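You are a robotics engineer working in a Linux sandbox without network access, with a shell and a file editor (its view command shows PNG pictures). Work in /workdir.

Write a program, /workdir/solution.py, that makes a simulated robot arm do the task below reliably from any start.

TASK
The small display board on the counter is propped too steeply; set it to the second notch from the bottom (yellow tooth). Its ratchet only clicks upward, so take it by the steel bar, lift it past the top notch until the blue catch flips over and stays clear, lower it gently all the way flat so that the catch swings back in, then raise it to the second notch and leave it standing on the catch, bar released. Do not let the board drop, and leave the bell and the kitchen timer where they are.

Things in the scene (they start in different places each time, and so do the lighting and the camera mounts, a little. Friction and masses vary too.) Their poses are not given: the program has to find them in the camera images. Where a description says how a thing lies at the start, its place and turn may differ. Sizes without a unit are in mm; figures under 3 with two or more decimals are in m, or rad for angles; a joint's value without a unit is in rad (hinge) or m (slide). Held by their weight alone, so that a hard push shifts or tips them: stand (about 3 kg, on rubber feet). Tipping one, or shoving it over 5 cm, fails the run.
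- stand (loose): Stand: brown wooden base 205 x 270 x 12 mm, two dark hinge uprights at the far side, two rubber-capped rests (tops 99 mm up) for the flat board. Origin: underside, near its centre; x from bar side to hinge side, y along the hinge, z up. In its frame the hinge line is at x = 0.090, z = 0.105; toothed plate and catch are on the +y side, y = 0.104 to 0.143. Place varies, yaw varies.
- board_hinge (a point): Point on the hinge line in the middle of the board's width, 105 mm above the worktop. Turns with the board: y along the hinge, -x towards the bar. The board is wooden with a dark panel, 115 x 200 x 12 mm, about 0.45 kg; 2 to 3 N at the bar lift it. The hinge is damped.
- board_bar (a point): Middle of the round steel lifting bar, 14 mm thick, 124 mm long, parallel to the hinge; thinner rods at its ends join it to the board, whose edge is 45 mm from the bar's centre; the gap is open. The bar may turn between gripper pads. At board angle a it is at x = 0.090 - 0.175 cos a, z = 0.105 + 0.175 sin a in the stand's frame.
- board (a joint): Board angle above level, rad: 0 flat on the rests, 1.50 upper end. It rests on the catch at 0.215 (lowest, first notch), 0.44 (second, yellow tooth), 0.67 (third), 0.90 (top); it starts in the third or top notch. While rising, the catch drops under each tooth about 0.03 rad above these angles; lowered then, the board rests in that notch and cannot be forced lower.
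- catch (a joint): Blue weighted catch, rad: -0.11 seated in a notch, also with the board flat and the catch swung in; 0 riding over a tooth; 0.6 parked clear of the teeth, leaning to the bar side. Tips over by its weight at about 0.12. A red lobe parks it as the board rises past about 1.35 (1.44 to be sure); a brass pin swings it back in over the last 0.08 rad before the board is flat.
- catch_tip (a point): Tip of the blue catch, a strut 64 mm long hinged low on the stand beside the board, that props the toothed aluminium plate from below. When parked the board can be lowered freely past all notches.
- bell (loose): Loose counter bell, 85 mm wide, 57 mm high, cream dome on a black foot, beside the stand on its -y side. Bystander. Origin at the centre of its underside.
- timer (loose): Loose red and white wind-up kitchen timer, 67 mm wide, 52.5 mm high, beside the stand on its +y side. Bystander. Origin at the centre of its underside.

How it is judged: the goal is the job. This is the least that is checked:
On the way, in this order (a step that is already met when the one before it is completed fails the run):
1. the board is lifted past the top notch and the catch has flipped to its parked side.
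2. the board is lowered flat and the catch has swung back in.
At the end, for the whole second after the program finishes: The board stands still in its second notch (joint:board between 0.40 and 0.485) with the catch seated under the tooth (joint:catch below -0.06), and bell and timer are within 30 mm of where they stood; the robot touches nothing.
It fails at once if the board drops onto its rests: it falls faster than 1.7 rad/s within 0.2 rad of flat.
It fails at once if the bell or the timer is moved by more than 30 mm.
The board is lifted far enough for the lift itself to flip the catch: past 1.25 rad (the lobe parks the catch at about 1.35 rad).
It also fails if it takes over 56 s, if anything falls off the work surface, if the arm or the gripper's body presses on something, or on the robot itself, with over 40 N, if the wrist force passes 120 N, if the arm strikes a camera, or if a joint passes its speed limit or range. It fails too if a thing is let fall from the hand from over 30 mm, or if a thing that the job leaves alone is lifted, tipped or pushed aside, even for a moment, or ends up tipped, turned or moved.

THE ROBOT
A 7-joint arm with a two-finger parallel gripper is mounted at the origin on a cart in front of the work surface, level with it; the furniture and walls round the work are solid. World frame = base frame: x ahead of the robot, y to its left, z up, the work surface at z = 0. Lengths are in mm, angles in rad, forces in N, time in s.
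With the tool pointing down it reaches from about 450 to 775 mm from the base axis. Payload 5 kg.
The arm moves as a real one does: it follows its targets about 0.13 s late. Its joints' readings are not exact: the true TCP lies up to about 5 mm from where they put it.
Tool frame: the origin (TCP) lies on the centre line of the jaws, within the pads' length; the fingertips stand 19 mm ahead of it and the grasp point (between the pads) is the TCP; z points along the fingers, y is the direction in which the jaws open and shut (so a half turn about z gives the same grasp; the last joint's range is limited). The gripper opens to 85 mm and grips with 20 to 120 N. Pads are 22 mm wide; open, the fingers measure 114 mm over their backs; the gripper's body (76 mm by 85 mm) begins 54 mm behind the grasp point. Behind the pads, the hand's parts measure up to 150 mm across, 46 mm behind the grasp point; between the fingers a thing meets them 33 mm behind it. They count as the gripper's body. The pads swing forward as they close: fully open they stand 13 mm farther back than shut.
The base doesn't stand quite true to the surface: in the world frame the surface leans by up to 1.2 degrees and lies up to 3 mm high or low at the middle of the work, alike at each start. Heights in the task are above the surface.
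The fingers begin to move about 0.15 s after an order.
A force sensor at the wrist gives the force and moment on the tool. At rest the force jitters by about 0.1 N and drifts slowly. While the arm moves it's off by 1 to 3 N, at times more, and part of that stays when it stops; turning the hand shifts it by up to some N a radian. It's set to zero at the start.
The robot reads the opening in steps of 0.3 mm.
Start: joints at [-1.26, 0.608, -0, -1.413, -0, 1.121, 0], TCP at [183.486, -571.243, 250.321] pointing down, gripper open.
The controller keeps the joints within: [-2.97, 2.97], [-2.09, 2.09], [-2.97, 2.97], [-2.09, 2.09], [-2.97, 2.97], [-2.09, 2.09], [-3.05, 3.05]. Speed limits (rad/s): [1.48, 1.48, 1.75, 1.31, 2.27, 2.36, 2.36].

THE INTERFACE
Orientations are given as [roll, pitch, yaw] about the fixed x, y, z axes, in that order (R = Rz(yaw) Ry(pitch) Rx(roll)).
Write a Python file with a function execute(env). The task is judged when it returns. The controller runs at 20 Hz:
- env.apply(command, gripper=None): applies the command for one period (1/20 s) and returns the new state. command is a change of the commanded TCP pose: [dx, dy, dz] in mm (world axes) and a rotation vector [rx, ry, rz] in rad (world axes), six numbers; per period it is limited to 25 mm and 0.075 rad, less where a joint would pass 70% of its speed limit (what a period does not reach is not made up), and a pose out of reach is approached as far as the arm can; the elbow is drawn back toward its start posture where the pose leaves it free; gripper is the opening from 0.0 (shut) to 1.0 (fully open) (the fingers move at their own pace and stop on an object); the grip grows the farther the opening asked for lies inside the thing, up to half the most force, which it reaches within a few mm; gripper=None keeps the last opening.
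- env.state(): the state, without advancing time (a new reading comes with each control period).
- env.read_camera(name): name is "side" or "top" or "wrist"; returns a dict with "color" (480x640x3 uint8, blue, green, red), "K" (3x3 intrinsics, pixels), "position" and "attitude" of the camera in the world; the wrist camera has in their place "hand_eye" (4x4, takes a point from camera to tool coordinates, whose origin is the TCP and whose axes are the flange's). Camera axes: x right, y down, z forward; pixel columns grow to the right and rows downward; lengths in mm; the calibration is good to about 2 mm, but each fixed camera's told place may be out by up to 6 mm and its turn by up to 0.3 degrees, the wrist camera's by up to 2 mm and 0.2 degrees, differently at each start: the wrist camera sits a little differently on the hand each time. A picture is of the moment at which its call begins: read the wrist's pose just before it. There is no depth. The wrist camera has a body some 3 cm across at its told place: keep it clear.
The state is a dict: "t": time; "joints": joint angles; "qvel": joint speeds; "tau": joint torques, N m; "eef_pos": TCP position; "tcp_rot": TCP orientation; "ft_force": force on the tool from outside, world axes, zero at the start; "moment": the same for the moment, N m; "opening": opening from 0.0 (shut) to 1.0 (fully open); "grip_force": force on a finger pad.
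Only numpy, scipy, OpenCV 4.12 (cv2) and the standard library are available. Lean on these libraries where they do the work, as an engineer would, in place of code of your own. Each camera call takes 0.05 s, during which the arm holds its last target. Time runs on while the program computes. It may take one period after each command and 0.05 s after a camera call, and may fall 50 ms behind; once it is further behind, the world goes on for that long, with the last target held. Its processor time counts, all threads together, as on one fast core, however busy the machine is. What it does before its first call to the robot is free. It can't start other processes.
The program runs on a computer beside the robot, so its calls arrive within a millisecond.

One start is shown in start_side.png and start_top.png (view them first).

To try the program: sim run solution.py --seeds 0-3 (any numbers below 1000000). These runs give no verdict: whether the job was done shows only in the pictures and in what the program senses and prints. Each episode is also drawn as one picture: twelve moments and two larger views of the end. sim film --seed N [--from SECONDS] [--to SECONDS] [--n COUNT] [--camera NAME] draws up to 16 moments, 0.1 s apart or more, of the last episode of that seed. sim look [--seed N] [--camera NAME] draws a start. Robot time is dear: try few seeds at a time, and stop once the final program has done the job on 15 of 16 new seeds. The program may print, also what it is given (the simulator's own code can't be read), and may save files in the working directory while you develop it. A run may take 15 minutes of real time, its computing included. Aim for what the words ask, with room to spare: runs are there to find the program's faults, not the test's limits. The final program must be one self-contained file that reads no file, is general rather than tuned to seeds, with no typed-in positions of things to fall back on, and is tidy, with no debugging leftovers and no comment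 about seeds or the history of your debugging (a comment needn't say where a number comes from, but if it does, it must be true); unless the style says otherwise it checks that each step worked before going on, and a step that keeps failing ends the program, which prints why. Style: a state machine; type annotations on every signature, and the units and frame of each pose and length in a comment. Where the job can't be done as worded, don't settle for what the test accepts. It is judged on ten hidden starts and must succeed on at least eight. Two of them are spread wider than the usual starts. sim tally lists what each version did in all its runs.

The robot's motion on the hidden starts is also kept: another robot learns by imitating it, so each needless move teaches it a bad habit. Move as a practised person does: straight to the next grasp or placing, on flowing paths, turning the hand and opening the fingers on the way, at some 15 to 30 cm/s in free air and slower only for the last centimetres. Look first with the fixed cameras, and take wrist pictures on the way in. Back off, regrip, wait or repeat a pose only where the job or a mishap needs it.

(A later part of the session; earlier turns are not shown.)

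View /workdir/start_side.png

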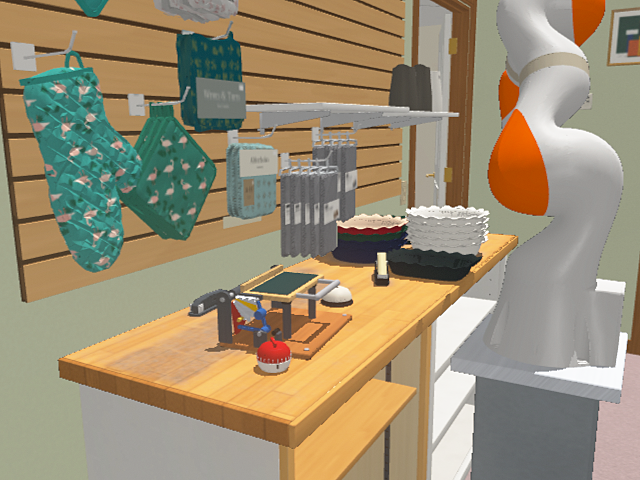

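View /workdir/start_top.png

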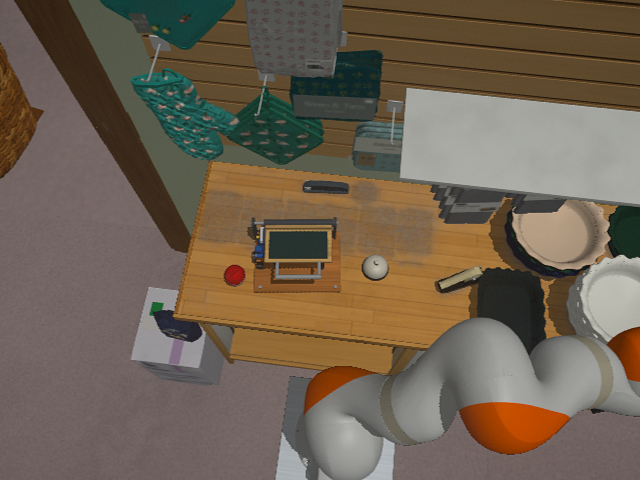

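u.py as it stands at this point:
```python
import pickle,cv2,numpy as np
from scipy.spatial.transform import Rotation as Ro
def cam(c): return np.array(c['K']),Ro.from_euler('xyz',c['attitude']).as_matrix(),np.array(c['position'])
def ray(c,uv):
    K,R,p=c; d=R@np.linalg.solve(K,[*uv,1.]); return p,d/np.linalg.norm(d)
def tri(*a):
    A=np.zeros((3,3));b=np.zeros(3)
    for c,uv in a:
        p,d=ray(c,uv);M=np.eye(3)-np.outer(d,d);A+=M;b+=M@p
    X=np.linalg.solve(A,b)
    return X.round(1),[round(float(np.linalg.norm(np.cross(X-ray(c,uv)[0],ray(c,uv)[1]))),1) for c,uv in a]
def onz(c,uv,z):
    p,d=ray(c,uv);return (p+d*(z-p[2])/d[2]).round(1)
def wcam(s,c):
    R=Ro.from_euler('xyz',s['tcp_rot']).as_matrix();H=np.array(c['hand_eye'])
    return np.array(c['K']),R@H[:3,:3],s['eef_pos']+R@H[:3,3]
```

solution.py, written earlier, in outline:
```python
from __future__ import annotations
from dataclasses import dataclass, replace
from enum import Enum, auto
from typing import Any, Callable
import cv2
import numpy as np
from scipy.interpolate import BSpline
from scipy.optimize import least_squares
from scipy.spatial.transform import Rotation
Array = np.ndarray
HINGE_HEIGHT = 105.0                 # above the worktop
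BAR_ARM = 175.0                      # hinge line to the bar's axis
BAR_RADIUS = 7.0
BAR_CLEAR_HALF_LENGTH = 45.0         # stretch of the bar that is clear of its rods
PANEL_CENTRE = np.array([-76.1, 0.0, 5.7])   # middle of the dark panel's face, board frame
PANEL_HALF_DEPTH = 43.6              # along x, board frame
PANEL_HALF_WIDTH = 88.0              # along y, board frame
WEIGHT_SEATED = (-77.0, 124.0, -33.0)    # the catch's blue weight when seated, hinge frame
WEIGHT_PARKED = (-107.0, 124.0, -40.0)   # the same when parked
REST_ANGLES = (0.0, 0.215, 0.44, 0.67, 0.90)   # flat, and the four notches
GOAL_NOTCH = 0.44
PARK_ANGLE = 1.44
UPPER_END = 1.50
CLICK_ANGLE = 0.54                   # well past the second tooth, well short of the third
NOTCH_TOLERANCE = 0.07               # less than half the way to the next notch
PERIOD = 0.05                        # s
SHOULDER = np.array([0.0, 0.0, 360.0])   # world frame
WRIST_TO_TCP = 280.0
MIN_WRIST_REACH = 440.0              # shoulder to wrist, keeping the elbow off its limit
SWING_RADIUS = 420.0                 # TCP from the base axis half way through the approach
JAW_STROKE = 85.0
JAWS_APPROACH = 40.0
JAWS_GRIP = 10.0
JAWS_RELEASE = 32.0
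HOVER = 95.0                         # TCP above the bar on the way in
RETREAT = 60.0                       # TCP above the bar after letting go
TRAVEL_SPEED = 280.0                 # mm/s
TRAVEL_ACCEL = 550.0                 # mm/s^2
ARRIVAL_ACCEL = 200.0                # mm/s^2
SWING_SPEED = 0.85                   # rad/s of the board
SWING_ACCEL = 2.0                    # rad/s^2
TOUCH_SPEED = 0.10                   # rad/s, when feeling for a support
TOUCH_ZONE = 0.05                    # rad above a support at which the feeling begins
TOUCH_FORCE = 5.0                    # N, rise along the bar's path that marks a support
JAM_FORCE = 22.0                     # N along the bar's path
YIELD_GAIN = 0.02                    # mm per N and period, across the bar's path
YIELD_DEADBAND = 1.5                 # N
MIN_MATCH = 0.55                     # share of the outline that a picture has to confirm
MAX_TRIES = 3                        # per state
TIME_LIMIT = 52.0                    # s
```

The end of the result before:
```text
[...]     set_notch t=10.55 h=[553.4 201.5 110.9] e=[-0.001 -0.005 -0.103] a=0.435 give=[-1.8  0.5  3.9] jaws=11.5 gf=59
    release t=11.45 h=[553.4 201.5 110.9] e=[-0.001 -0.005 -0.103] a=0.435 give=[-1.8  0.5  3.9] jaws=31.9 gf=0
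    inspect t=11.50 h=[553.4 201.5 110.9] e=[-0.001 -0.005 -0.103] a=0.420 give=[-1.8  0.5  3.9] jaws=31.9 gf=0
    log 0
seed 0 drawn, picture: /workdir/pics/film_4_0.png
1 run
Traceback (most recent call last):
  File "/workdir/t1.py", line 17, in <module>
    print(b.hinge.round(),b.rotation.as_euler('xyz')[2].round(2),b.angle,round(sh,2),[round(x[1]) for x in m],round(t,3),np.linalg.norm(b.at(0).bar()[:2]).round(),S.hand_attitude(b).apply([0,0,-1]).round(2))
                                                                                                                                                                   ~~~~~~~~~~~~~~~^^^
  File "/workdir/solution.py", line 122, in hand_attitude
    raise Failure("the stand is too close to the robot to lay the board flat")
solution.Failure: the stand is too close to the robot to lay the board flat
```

```bash
cd /workdir; cat > an.py <<'E'
import sys
from u import *
import solution as S
def load(k): return pickle.load(open(f'd/run{k}.pkl','rb'))
def tiles(pics,fx=1):
    T=[]
    for n,st,c,b in pics:
        if n!='wrist':continue
        v=S.View(c['color'],*wcam(st,c));B=S.Board(b[0],Ro.from_rotvec(b[1]),b[2]);z=c['color'].copy()
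        for p in S.image_outline(B,v)[1]: cv2.circle(z,tuple(p.round().astype(int).tolist()),1,(0,0,255),-1)
        for p in v.project(B.at(0).to_world(np.array([S.WEIGHT_SEATED,S.WEIGHT_PARKED]))): cv2.circle(z,tuple(p.round().astype(int).tolist()),3,(0,255,0),1)
        T.append(z)
    return T
def grid(T,n):
    while len(T)%n:T.append(T[0]*0)
    cv2.imwrite('d/z.png',np.vstack([np.hstack(T[i:i+n]) for i in range(0,len(T),n)]))
if __name__=='__main__':
    log,pics,ev=load(sys.argv[1])
    for st,c,a,g,z,ax in log:
        if st['t']>float(sys.argv[2]): print(f"{st['t']:.2f} a={a:.3f} F={((st['ft_force']-z)@ax).round(1)} M={st['moment'].round(2)} give={g.round(1)} o={st['opening']*85:.1f} g={st['grip_force']:.0f} p={st['eef_pos'].round(1)}")
    grid(tiles(pics),3)
E
python3 an.py 0 3.2
```

View /workdir/d/z.png

View /workdir/pics/film_4_0.png

```text
3.25 a=0.900 F=[-0.9 -2.  -0.1] M=[-0.03  0.04  0.03] give=[0. 0. 0.] o=39.9 g=0 p=[439.7 150.3 335.7]
3.30 a=0.900 F=[-0.3 -2.1 -0.7] M=[-0.04  0.05  0.02] give=[0. 0. 0.] o=39.9 g=0 p=[441.5 161.3 334.7]
3.35 a=0.900 F=[-1.4 -2.7 -0.2] M=[-0.03  0.04  0.02] give=[0. 0. 0.] o=39.9 g=0 p=[443.3 171.7 333. ]
3.45 a=0.900 F=[-1.5 -1.3 -0. ] M=[-0.02  0.02  0.02] give=[0. 0. 0.] o=39.9 g=0 p=[445.9 187.9 328.1]
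3.50 a=0.900 F=[-0.7 -1.6  0.3] M=[-0.05  0.03  0.03] give=[0. 0. 0.] o=39.9 g=0 p=[446.4 193.4 325.4]
3.55 a=0.900 F=[-0.6 -1.9 -0.2] M=[-0.01  0.05  0.03] give=[0. 0. 0.] o=39.9 g=0 p=[446.5 198.7 321.2]
3.60 a=0.900 F=[-0.6 -1.4 -1.4] M=[-0.02  0.05  0.02] give=[0. 0. 0.] o=39.9 g=0 p=[446.3 203.2 315.8]
3.65 a=0.900 F=[-0.7 -1.1 -1.2] M=[0.   0.04 0.02] give=[0. 0. 0.] o=39.9 g=0 p=[446.1 206.5 309.5]
3.75 a=0.900 F=[ 0.1 -1.7 -1.5] M=[-0.05  0.06  0.02] give=[0. 0. 0.] o=39.9 g=0 p=[445.4 210.1 298.3]
3.80 a=0.900 F=[-1.1 -2.3  0.1] M=[-0.06  0.04  0.03] give=[0. 0. 0.] o=39.9 g=0 p=[445.3 211.  294. ]
3.85 a=0.900 F=[-0.8 -2.3 -0.1] M=[-0.06  0.05  0.03] give=[0. 0. 0.] o=39.9 g=0 p=[445.2 211.6 289.1]
3.90 a=0.900 F=[ 0.2 -2.4 -1. ] M=[-0.06  0.05  0.02] give=[0. 0. 0.] o=39.9 g=0 p=[445.1 212.  283.8]
3.95 a=0.900 F=[-0.2 -1.9 -1.2] M=[-0.07  0.05  0.02] give=[0. 0. 0.] o=39.9 g=0 p=[444.9 212.3 278.6]
4.00 a=0.900 F=[-0.7 -1.6 -1.5] M=[-0.05  0.05  0.02] give=[0. 0. 0.] o=39.9 g=0 p=[444.8 212.6 273.6]
4.05 a=0.900 F=[-0.1 -2.  -1. ] M=[-0.05  0.04  0.02] give=[0. 0. 0.] o=39.9 g=0 p=[444.7 212.7 268.9]
4.10 a=0.900 F=[-0.  -2.6 -0.9] M=[-0.05  0.04  0.02] give=[0. 0. 0.] o=39.9 g=0 p=[444.6 212.8 264.7]
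4.15 a=0.900 F=[-0.1 -2.1 -1. ] M=[-0.04  0.04  0.02] give=[0. 0. 0.] o=39.9 g=0 p=[444.6 212.8 261. ]
4.20 a=0.900 F=[-0.3 -2.3 -0.5] M=[-0.05  0.04  0.03] give=[0. 0. 0.] o=39.9 g=0 p=[444.5 212.8 257.7]
4.25 a=0.900 F=[-0.2 -2.6 -0.3] M=[-0.06  0.04  0.03] give=[0. 0. 0.] o=39.9 g=0 p=[444.5 212.9 254.9]
4.30 a=0.900 F=[ 0.2 -2.3 -0.9] M=[-0.06  0.02  0.02] give=[0. 0. 0.] o=39.9 g=0 p=[444.5 212.9 252.5]
4.35 a=0.900 F=[ 0.3 -2.7 -1.6] M=[-0.08  0.05  0.02] give=[0. 0. 0.] o=39.9 g=0 p=[444.5 212.9 250.6]
4.40 a=0.900 F=[-0.4 -2.2 -1.5] M=[-0.07  0.05  0.02] give=[0. 0. 0.] o=39.9 g=0 p=[444.5 212.9 249.3]
4.45 a=0.900 F=[ 0.2 -2.  -1.1] M=[-0.08  0.03  0.03] give=[0. 0. 0.] o=39.9 g=0 p=[444.5 212.9 248.4]
4.50 a=0.900 F=[-0.2 -2.3 -0.7] M=[-0.06  0.04  0.03] give=[0. 0. 0.] o=39.9 g=0 p=[444.5 212.9 247.9]
4.55 a=0.900 F=[-0.5 -2.1 -0.5] M=[-0.05  0.04  0.02] give=[0. 0. 0.] o=39.9 g=0 p=[444.4 212.9 247.6]
4.60 a=0.900 F=[ 0.1 -0.1 -0.1] M=[-0.06  0.04  0.02] give=[-0.  -0.   0.2] o=34.0 g=0 p=[444.5 212.9 247.5]
4.65 a=0.900 F=[ 0.  -0.1 -0.1] M=[-0.07  0.05  0.02] give=[-0.  -0.   0.2] o=26.9 g=0 p=[444.5 212.9 247.4]
4.70 a=0.900 F=[-0.2 -0.1 -0.2] M=[-0.07  0.05  0.02] give=[-0.  -0.   0.2] o=19.2 g=0 p=[444.5 212.9 247.4]
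4.75 a=0.900 F=[-3.9 -0.7  0.3] M=[-0.04  0.47  0.03] give=[-0.  -0.   0.2] o=12.1 g=46 p=[444.5 212.9 247.4]
4.80 a=0.900 F=[-2.  -0.4  0.1] M=[-0.08  0.26  0.04] give=[-0.  -0.   0.2] o=11.8 g=58 p=[444.4 212.9 247.4]
4.85 a=0.905 F=[-1.9 -0.6 -0.3] M=[-0.07  0.29  0.03] give=[-0.  -0.   0.2] o=11.8 g=58 p=[444.4 212.9 247.4]
4.90 a=0.915 F=[-1.4 -0.2 -1.2] M=[-0.05  0.37  0.04] give=[-0.  -0.   0.2] o=11.8 g=58 p=[444.6 212.9 247.5]
4.95 a=0.930 F=[-0.5  0.3 -2.6] M=[0.03 0.5  0.04] give=[-0.  -0.   0.2] o=11.8 g=58 p=[445.2 212.8 248. ]
5.00 a=0.950 F=[-0.6  0.  -3.1] M=[0.07 0.64 0.03] give=[-0.  -0.   0.2] o=11.8 g=58 p=[446.4 212.7 249. ]
5.05 a=0.975 F=[-0.9  0.2 -3.7] M=[0.12 0.87 0.04] give=[-0.  -0.   0.2] o=11.8 g=58 p=[448.2 212.5 250.4]
5.10 a=1.005 F=[-1.4  0.5 -5.5] M=[0.17 1.22 0.03] give=[-0.  -0.   0.2] o=11.8 g=58 p=[450.7 212.2 252.2]
5.15 a=1.040 F=[-2.2  0.  -7.1] M=[0.26 1.68 0.03] give=[-0.  -0.   0.2] o=11.8 g=58 p=[453.9 211.9 254.5]
5.20 a=1.080 F=[-2.5 -0.  -7.4] M=[0.32 2.21 0.03] give=[-0.  -0.   0.2] o=11.8 g=58 p=[457.9 211.5 257.2]
5.25 a=1.123 F=[-12.2  -2.   -7.2] M=[0.14 2.91 0.02] give=[-0.  -0.   0.2] o=11.8 g=59 p=[462.6 211.  260.3]
5.30 a=1.165 F=[-21.3  -1.5  -8.2] M=[0.12 3.79 0.02] give=[-0.1 -0.   0.4] o=11.8 g=60 p=[468.2 210.5 263.6]
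5.35 a=1.208 F=[-18.1  -1.5  -8.1] M=[0.01 3.73 0.01] give=[-0.3  0.   0.8] o=11.8 g=59 p=[474.2 209.9 267. ]
5.40 a=1.250 F=[-17.4  -1.7  -9.2] M=[-0.11  3.62  0.03] give=[-0.4  0.   1.1] o=11.8 g=59 p=[480.7 209.2 270.3]
5.45 a=1.291 F=[-18.1  -2.3  -8.2] M=[-0.17  3.4   0.04] give=[-0.4  0.   1.4] o=11.8 g=58 p=[487.4 208.6 273.5]
5.50 a=1.327 F=[-17.   -2.9  -8. ] M=[-0.21  3.16  0.04] give=[-0.5  0.   1.7] o=11.8 g=58 p=[494.1 207.9 276.5]
5.55 a=1.358 F=[-17.3  -1.6  -6.4] M=[-0.19  2.88  0.03] give=[-0.6 -0.   2. ] o=11.8 g=58 p=[500.7 207.2 279. ]
5.60 a=1.384 F=[-16.5  -1.6  -5.7] M=[-0.16  2.53  0.03] give=[-0.7  0.   2.3] o=11.8 g=58 p=[506.8 206.5 281.1]
5.65 a=1.405 F=[-18.9  -1.6  -5.9] M=[-0.12  2.39  0.04] give=[-0.7  0.   2.6] o=11.8 g=59 p=[512.1 205.9 282.8]
5.70 a=1.422 F=[-7.  -0.7 -5. ] M=[0.07 2.15 0.03] give=[-0.8  0.   2.9] o=11.8 g=58 p=[516.8 205.5 284.2]
5.75 a=1.433 F=[-9.  -0.8 -3.6] M=[0.01 1.72 0.03] give=[-0.8  0.   3. ] o=11.8 g=58 p=[520.7 205.  285.2]
5.80 a=1.439 F=[-1.4  0.6 -4.3] M=[0.23 1.74 0.03] give=[-0.8  0.   3.2] o=11.8 g=58 p=[523.7 204.7 286. ]
5.85 a=1.440 F=[ 1.8  1.2 -4.6] M=[0.37 1.81 0.03] give=[-0.8  0.   3.2] o=11.8 g=58 p=[525.8 204.5 286.4]
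5.90 a=1.440 F=[-3.8 -0.5 -2.8] M=[0.08 1.32 0.03] give=[-0.8  0.   3.2] o=11.8 g=58 p=[527.2 204.4 286.8]
5.95 a=1.440 F=[-0.4  0.3 -3. ] M=[0.2  1.3  0.03] give=[-0.8  0.   3.2] o=11.8 g=58 p=[528.  204.3 287. ]
6.00 a=1.440 F=[-0.2  0.7 -3.3] M=[0.22 1.34 0.02] give=[-0.8  0.   3.2] o=11.8 g=58 p=[528.3 204.2 287. ]
6.10 a=1.435 F=[ 0.5  0.9 -3.6] M=[0.22 1.31 0.02] give=[-0.8  0.   3.2] o=11.8 g=58 p=[528.5 204.2 287.1]
6.15 a=1.425 F=[ 0.7  1.  -2.8] M=[0.27 1.17 0.02] give=[-0.8  0.   3.2] o=11.8 g=58 p=[528.3 204.2 287. ]
6.20 a=1.410 F=[ 0.5  0.9 -2.2] M=[0.26 1.05 0.03] give=[-0.8  0.   3.2] o=11.8 g=58 p=[527.6 204.3 286.9]
6.25 a=1.390 F=[ 1.3  0.6 -2.3] M=[0.19 0.88 0.02] give=[-0.8  0.   3.2] o=11.8 g=58 p=[526.  204.4 286.7]
6.30 a=1.365 F=[ 1.3  0.4 -1.8] M=[0.16 0.65 0.03] give=[-0.8  0.   3.2] o=11.8 g=58 p=[523.8 204.7 286.3]
6.35 a=1.335 F=[ 1.1  0.3 -0.4] M=[0.08 0.34 0.01] give=[-0.8  0.   3.2] o=11.8 g=58 p=[520.8 205.  285.7]
6.40 a=1.300 F=[ 1.9 -0.1  0.3] M=[-0.05 -0.04  0.04] give=[-0.8  0.   3.2] o=11.8 g=58 p=[516.9 205.4 284.9]
6.45 a=1.260 F=[ 1.6 -0.   1.6] M=[-0.17 -0.5   0.02] give=[-0.8  0.   3.2] o=11.8 g=59 p=[512.3 205.9 283.9]
6.50 a=1.218 F=[ 1.1 -1.3  2.2] M=[-0.36 -1.    0.05] give=[-0.8  0.   3.2] o=11.8 g=59 p=[506.9 206.5 282.5]
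6.55 a=1.175 F=[ 0.6 -2.2  3.6] M=[-0.54 -1.52  0.04] give=[-0.8  0.   3.2] o=11.8 g=59 p=[500.9 207.1 280.7]
6.60 a=1.133 F=[-9.5 -2.6  5.2] M=[-0.62 -0.69  0.04] give=[-0.8 -0.   3.2] o=11.8 g=59 p=[494.4 207.8 278.6]
6.65 a=1.090 F=[ 5.6 -1.8  5.2] M=[-0.64 -1.7   0.03] give=[-0.9 -0.   3.3] o=11.8 g=59 p=[487.7 208.5 276.1]
6.70 a=1.048 F=[ 2.2 -1.3  5.5] M=[-0.54 -1.78  0.06] give=[-0.8 -0.   3.2] o=11.8 g=59 p=[481.  209.2 273. ]
6.75 a=1.005 F=[-6.  -1.9  4.8] M=[-0.54 -0.88  0.02] give=[-0.8 -0.   3.2] o=11.8 g=59 p=[474.3 209.9 269.9]
6.80 a=0.963 F=[ 4.9 -1.3  1.6] M=[-0.39 -1.54  0.05] give=[-0.9 -0.   3.3] o=11.8 g=59 p=[467.9 210.6 266.4]
6.85 a=0.920 F=[-11.3  -1.8   4.7] M=[-0.23  0.26  0.02] give=[-0.8 -0.   3.2] o=11.8 g=60 p=[461.6 211.2 262.5]
6.90 a=0.878 F=[-6.5 -1.8  5.5] M=[-0.44 -0.93  0.03] give=[-0.9 -0.   3.4] o=11.8 g=60 p=[455.2 211.9 258.6]
6.95 a=0.835 F=[ 3.6 -0.6  3.2] M=[-0.32 -1.7   0.04] give=[-1.  -0.   3.5] o=11.8 g=60 p=[449.3 212.5 254.2]
7.00 a=0.793 F=[-5.3  0.3  3.1] M=[-0.14 -0.32  0.03] give=[-1.  -0.   3.4] o=11.8 g=60 p=[443.4 213.1 249.7]
7.05 a=0.750 F=[-1.5 -1.2  5.1] M=[-0.36 -1.38  0.03] give=[-1.  -0.   3.5] o=11.8 g=59 p=[437.7 213.7 245. ]
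7.10 a=0.708 F=[-6.3  0.3  4.7] M=[-0.16 -0.41  0.03] give=[-1.  -0.   3.5] o=11.8 g=59 p=[432.  214.3 240. ]
7.15 a=0.665 F=[1.1 0.  3.2] M=[-0.18 -1.13  0.05] give=[-1.1 -0.   3.5] o=11.8 g=59 p=[427.  214.8 234.7]
7.20 a=0.623 F=[ 0.5 -0.1  4.3] M=[-0.29 -1.55  0.04] give=[-1.1 -0.   3.5] o=11.8 g=60 p=[422.1 215.3 229.2]
7.25 a=0.580 F=[-2.8  0.3  2.8] M=[-0.1  -0.72  0.04] give=[-1.1 -0.   3.5] o=11.8 g=59 p=[417.1 215.8 223.5]
7.30 a=0.538 F=[ 3.  -0.2  1.6] M=[-0.11 -1.25  0.04] give=[-1.1 -0.   3.6] o=11.8 g=59 p=[412.7 216.3 217.7]
7.35 a=0.495 F=[1.2 0.2 4.9] M=[-0.16 -1.47  0.05] give=[-1.1 -0.   3.5] o=11.8 g=60 p=[408.6 216.7 211.6]
7.40 a=0.453 F=[-2.9  1.4  3.9] M=[ 0.11 -0.61  0.04] give=[-1.1 -0.   3.5] o=11.8 g=59 p=[404.3 217.2 205.3]
7.45 a=0.410 F=[1.4 1.5 1.3] M=[ 0.04 -0.94  0.05] give=[-1.1 -0.   3.5] o=11.8 g=59 p=[400.7 217.6 198.9]
7.50 a=0.368 F=[0.2 1.4 4. ] M=[ 0.04 -1.17  0.03] give=[-1.1 -0.   3.5] o=11.8 g=60 p=[397.4 217.9 192.3]
7.55 a=0.325 F=[-2.4  2.7  2.5] M=[ 0.41 -0.29  0.04] give=[-1.1 -0.   3.5] o=11.8 g=59 p=[394.  218.2 185.6]
7.60 a=0.283 F=[-1.9  1.6  4.1] M=[ 0.15 -0.78  0.05] give=[-1.1  0.   3.5] o=11.8 g=59 p=[391.2 218.6 178.8]
7.65 a=0.240 F=[-0.5  1.3  2.6] M=[ 0.23 -0.84  0.04] give=[-1.1  0.   3.6] o=11.8 g=60 p=[388.7 218.8 171.8]
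7.70 a=0.199 F=[-2.   1.6  1.7] M=[ 0.26 -0.42  0.03] give=[-1.1  0.   3.6] o=11.8 g=60 p=[386.4 219.1 164.8]
7.75 a=0.162 F=[0.3 2.2 2.8] M=[ 0.3  -1.04  0.03] give=[-1.1  0.   3.6] o=11.8 g=61 p=[384.5 219.3 157.7]
7.80 a=0.131 F=[-3.8  3.5  0.1] M=[0.62 0.01 0.07] give=[-1.1  0.   3.6] o=11.8 g=60 p=[382.8 219.4 150.9]
7.85 a=0.105 F=[1.  3.1 2.6] M=[ 0.45 -0.96  0.05] give=[-1.2  0.1  3.6] o=11.8 g=60 p=[381.5 219.6 144.6]
7.90 a=0.083 F=[-5.1  3.   2.9] M=[0.61 0.31 0.05] give=[-1.2  0.1  3.6] o=11.8 g=59 p=[380.6 219.7 139. ]
7.95 a=0.067 F=[0.8 3.2 1.7] M=[ 0.5  -0.98  0.06] give=[-1.2  0.1  3.6] o=11.8 g=59 p=[379.8 219.8 134.2]
8.00 a=0.055 F=[1.6 2.5 2.4] M=[ 0.34 -1.3   0.06] give=[-1.2  0.2  3.6] o=11.8 g=59 p=[379.4 219.9 130.2]
8.05 a=0.050 F=[-1.9  2.9  1.6] M=[ 0.55 -0.26  0.06] give=[-1.2  0.2  3.6] o=11.8 g=58 p=[379.2 219.9 127.1]
8.10 a=0.045 F=[4.  3.5 0.9] M=[ 0.48 -1.33  0.06] give=[-1.2  0.2  3.6] o=11.8 g=58 p=[378.9 220.  124.8]
8.15 a=0.040 F=[3.2 2.9 1.2] M=[ 0.43 -1.33  0.07] give=[-1.2  0.3  3.6] o=11.8 g=58 p=[378.8 220.  123.2]
8.20 a=0.035 F=[3.1 2.6 1.9] M=[ 0.35 -1.34  0.06] give=[-1.2  0.3  3.6] o=11.8 g=58 p=[378.8 220.  122. ]
8.25 a=0.030 F=[2.8 1.8 2.5] M=[ 0.29 -1.3   0.06] give=[-1.1  0.3  3.6] o=11.8 g=59 p=[378.8 220.  120.9]
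8.30 a=0.025 F=[2.7 1.9 2.6] M=[ 0.23 -1.27  0.06] give=[-1.1  0.3  3.6] o=11.8 g=59 p=[378.8 220.1 120. ]
8.35 a=0.020 F=[2.  1.3 3.1] M=[ 0.21 -1.24  0.06] give=[-1.1  0.3  3.6] o=11.8 g=59 p=[378.7 220.1 119.1]
8.40 a=0.015 F=[1.8 1.6 3.2] M=[ 0.2  -1.22  0.05] give=[-1.1  0.3  3.6] o=11.8 g=59 p=[378.7 220.1 118.2]
8.45 a=0.010 F=[1.6 1.8 3.5] M=[ 0.19 -1.21  0.06] give=[-1.1  0.3  3.6] o=11.8 g=59 p=[378.7 220.1 117.3]
8.50 a=0.005 F=[2.1 2.  3.3] M=[ 0.18 -1.25  0.06] give=[-1.1  0.3  3.6] o=11.8 g=59 p=[378.7 220.1 116.4]
8.55 a=-0.000 F=[1.7 1.8 3.5] M=[ 0.17 -1.26  0.07] give=[-1.   0.3  3.6] o=11.8 g=59 p=[378.7 220.1 115.5]
8.60 a=-0.005 F=[-0.2  1.2 13.6] M=[ 0.26 -0.31  0.05] give=[-1.   0.3  3.6] o=11.8 g=61 p=[378.6 220.1 114.7]
8.70 a=-0.000 F=[-8.2 -2.7 51.5] M=[-0.48  1.41  0.01] give=[-1.   0.3  3.6] o=11.8 g=65 p=[378.7 220.2 113.7]
8.75 a=0.010 F=[-8.1 -2.5 46.7] M=[-0.47  1.34  0.02] give=[-1.2  0.3  3.6] o=11.8 g=64 p=[378.6 220.2 113.8]
8.80 a=0.025 F=[-3.2 -0.7 22.9] M=[-0.18  0.32  0.02] give=[-1.3  0.3  3.6] o=11.8 g=62 p=[378.6 220.1 114.3]
8.85 a=0.045 F=[ 3.1  2.4 -1.7] M=[ 0.32 -0.97  0.05] give=[-1.4  0.3  3.6] o=11.8 g=59 p=[378.5 220.1 115.5]
8.90 a=0.070 F=[ 4.   2.4 -2.2] M=[ 0.42 -1.02  0.04] give=[-1.3  0.3  3.6] o=11.8 g=59 p=[378.5 220.1 117.6]
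8.95 a=0.100 F=[ 3.3  2.  -3.1] M=[ 0.43 -0.89  0.04] give=[-1.3  0.3  3.6] o=11.8 g=59 p=[378.6 220.  120.8]
9.00 a=0.135 F=[ 3.9  2.3 -3.3] M=[ 0.48 -0.63  0.05] give=[-1.2  0.4  3.6] o=11.8 g=59 p=[378.8 220.  124.8]
9.05 a=0.175 F=[ 3.1  2.5 -5.2] M=[ 0.57 -0.28  0.05] give=[-1.2  0.4  3.5] o=11.5 g=59 p=[379.1 220.  129.6]
9.10 a=0.217 F=[ 2.9  3.3 -6.8] M=[0.7  0.18 0.03] give=[-1.2  0.4  3.5] o=11.5 g=59 p=[379.7 219.9 135.3]
9.15 a=0.260 F=[ 3.2  2.9 -4. ] M=[0.53 0.02 0.03] give=[-1.1  0.4  3.5] o=11.5 g=59 p=[380.6 219.8 141.6]
9.20 a=0.302 F=[ 0.6  2.3 -6.6] M=[0.67 0.89 0.01] give=[-1.1  0.4  3.5] o=11.5 g=58 p=[381.8 219.6 148.5]
9.25 a=0.345 F=[-2.   1.9 -5. ] M=[0.53 1.09 0.03] give=[-1.1  0.4  3.5] o=11.5 g=58 p=[383.3 219.5 155.4]
9.30 a=0.387 F=[-2.1  2.1 -7.5] M=[0.65 1.66 0.02] give=[-1.1  0.5  3.5] o=11.5 g=58 p=[385.1 219.3 162.5]
9.35 a=0.423 F=[-4.1  1.6 -6.1] M=[0.52 1.92 0.02] give=[-1.1  0.5  3.5] o=11.5 g=58 p=[387.2 219.  169.4]
9.40 a=0.455 F=[-7.   0.5 -4.4] M=[0.38 1.95 0.03] give=[-1.1  0.5  3.5] o=11.5 g=59 p=[389.4 218.8 176. ]
9.45 a=0.482 F=[-6.8  1.3 -5.6] M=[0.5  2.47 0.03] give=[-1.2  0.5  3.6] o=11.5 g=58 p=[391.7 218.6 182. ]
9.50 a=0.503 F=[-9.3  1.1 -5.1] M=[0.45 2.56 0.01] give=[-1.3  0.5  3.6] o=11.5 g=58 p=[393.8 218.4 187.3]
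9.55 a=0.520 F=[-6.7  0.7 -5.9] M=[0.36 2.5  0.02] give=[-1.5  0.5  3.7] o=11.5 g=58 p=[395.8 218.1 191.8]
9.60 a=0.532 F=[-4.   0.4 -3.7] M=[0.28 1.97 0.03] give=[-1.5  0.5  3.8] o=11.5 g=59 p=[397.5 217.9 195.5]
9.65 a=0.538 F=[-5.6 -0.4 -4. ] M=[0.19 2.11 0.03] give=[-1.6  0.5  3.8] o=11.5 g=58 p=[399.  217.8 198.5]
9.70 a=0.540 F=[-4.6  0.  -5. ] M=[0.22 2.06 0.05] give=[-1.7  0.5  3.8] o=11.5 g=58 p=[400.  217.7 200.6]
9.75 a=0.540 F=[-3.7  0.2 -5.4] M=[0.31 1.96 0.04] give=[-1.7  0.5  3.9] o=11.5 g=58 p=[400.7 217.6 202. ]
9.80 a=0.535 F=[-2.6  0.7 -5.4] M=[0.31 1.79 0.04] give=[-1.7  0.5  3.9] o=11.5 g=58 p=[401.1 217.6 202.7]
9.85 a=0.525 F=[-1.9  0.6 -4.6] M=[0.27 1.6  0.05] give=[-1.8  0.5  3.9] o=11.5 g=58 p=[401.1 217.6 202.9]
9.90 a=0.510 F=[-1.3  0.7 -4.6] M=[0.25 1.38 0.05] give=[-1.8  0.5  3.9] o=11.5 g=58 p=[400.8 217.6 202.4]
9.95 a=0.497 F=[-0.7  0.4 -4.4] M=[0.2  1.17 0.04] give=[-1.8  0.5  3.9] o=11.5 g=58 p=[400.2 217.7 201.2]
10.00 a=0.490 F=[-0.2  0.2 -4.8] M=[0.1  1.   0.04] give=[-1.8  0.5  3.9] o=11.5 g=58 p=[399.2 217.8 199.5]
10.05 a=0.485 F=[ 0.2  0.8 -4.6] M=[0.1  0.78 0.02] give=[-1.8  0.5  3.9] o=11.5 g=58 p=[398.4 217.9 198. ]
10.10 a=0.480 F=[ 1.1  0.7 -3.4] M=[0.12 0.56 0.03] give=[-1.8  0.5  3.9] o=11.5 g=58 p=[397.8 218.  196.7]
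10.15 a=0.475 F=[ 1.5  0.9 -3.3] M=[0.1  0.44 0.03] give=[-1.8  0.5  3.9] o=11.5 g=58 p=[397.3 218.  195.7]
10.20 a=0.470 F=[ 1.2  0.3 -3.4] M=[0.05 0.37 0.04] give=[-1.8  0.5  3.9] o=11.5 g=58 p=[396.9 218.1 194.8]
10.25 a=0.465 F=[ 0.9  0.1 -3. ] M=[0.02 0.29 0.04] give=[-1.8  0.5  3.9] o=11.5 g=58 p=[396.5 218.1 194. ]
10.30 a=0.460 F=[ 1.4 -0.2 -2.3] M=[-0.01  0.23  0.04] give=[-1.8  0.5  3.9] o=11.5 g=58 p=[396.1 218.2 193.2]
10.35 a=0.455 F=[ 1.  -0.5 -1.8] M=[-0.03  0.18  0.04] give=[-1.8  0.5  3.9] o=11.5 g=59 p=[395.7 218.2 192.4]
10.40 a=0.450 F=[-0.1 -0.1  0.1] M=[-0.11  0.13  0.03] give=[-1.8  0.5  3.9] o=11.5 g=59 p=[395.4 218.2 191.7]
10.45 a=0.445 F=[-0.8 -0.3  1.7] M=[-0.19  0.1   0.03] give=[-1.8  0.5  3.9] o=11.5 g=59 p=[395.  218.3 190.9]
10.50 a=0.440 F=[-2.  -0.9  4.5] M=[-0.26  0.09  0.03] give=[-1.8  0.5  3.9] o=11.5 g=59 p=[394.7 218.3 190.2]
10.55 a=0.435 F=[-2.7 -1.9  6.2] M=[-0.53  0.09  0.03] give=[-1.8  0.5  3.9] o=11.5 g=59 p=[394.4 218.4 189.5]
10.60 a=0.435 F=[-3.6 -2.4  8.2] M=[-0.46  0.02  0.03] give=[-1.8  0.5  3.9] o=11.5 g=60 p=[394.  218.4 188.7]
10.65 a=0.435 F=[-3.8 -3.2  9.6] M=[-0.7  -0.01  0.03] give=[-1.8  0.5  3.9] o=11.5 g=60 p=[393.8 218.4 188.2]
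10.70 a=0.435 F=[-4.3 -2.2 10.5] M=[-0.46 -0.    0.03] give=[-1.8  0.5  3.9] o=11.5 g=60 p=[393.7 218.4 187.9]
10.75 a=0.435 F=[-0.8 -0.5 -0.4] M=[-0.07  0.09  0.02] give=[-1.8  0.5  3.9] o=17.4 g=0 p=[393.7 218.5 187.8]
10.80 a=0.435 F=[-0.3 -0.2 -0.1] M=[-0.06  0.05  0.01] give=[-1.8  0.5  3.9] o=24.8 g=0 p=[393.5 218.5 187.6]
10.85 a=0.435 F=[-0.2 -0.  -0.1] M=[-0.06  0.05  0.02] give=[-1.8  0.5  3.9] o=31.3 g=0 p=[393.4 218.5 187.5]
10.90 a=0.435 F=[ 0.2  0.  -0.3] M=[-0.06  0.04  0.03] give=[-1.8  0.5  3.9] o=31.9 g=0 p=[393.4 218.5 187.7]
10.95 a=0.435 F=[ 0.7 -0.2 -1. ] M=[-0.05  0.04  0.02] give=[-1.8  0.5  3.9] o=31.9 g=0 p=[393.4 218.4 188.5]
11.00 a=0.435 F=[ 0.8 -0.1 -1.6] M=[-0.06  0.02  0.02] give=[-1.8  0.5  3.9] o=31.9 g=0 p=[393.4 218.4 190.3]
11.05 a=0.435 F=[ 1.  0. -1.] M=[-0.07  0.06  0.03] give=[-1.8  0.5  3.9] o=31.9 g=0 p=[393.4 218.4 193.3]
11.10 a=0.435 F=[ 0.5 -0.9 -1.7] M=[-0.07  0.05  0.02] give=[-1.8  0.5  3.9] o=31.9 g=0 p=[393.5 218.4 197.5]
11.15 a=0.435 F=[ 0.2 -0.1 -2. ] M=[-0.06  0.04  0.02] give=[-1.8  0.5  3.9] o=31.9 g=0 p=[393.7 218.3 203. ]
11.20 a=0.435 F=[-0.4  0.5 -1.6] M=[-0.07  0.05  0.02] give=[-1.8  0.5  3.9] o=31.9 g=0 p=[393.9 218.3 209.6]
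11.25 a=0.435 F=[-0.4  0.2  0.2] M=[-0.07  0.05  0.03] give=[-1.8  0.5  3.9] o=31.9 g=0 p=[394.1 218.2 216.8]
11.30 a=0.435 F=[-0.9 -0.5  0.6] M=[-0.05  0.06  0.02] give=[-1.8  0.5  3.9] o=31.9 g=0 p=[394.3 218.2 223.7]
11.35 a=0.435 F=[-1.   0.   0.5] M=[-0.04  0.05  0.01] give=[-1.8  0.5  3.9] o=31.9 g=0 p=[394.4 218.2 229.7]
11.40 a=0.435 F=[-0.2 -0.4  0.5] M=[-0.06  0.03  0.01] give=[-1.8  0.5  3.9] o=31.9 g=0 p=[394.5 218.2 234.7]
11.45 a=0.435 F=[-0.1 -0.4  0.2] M=[-0.07  0.04  0.03] give=[-1.8  0.5  3.9] o=31.9 g=0 p=[394.6 218.2 238.5]
```

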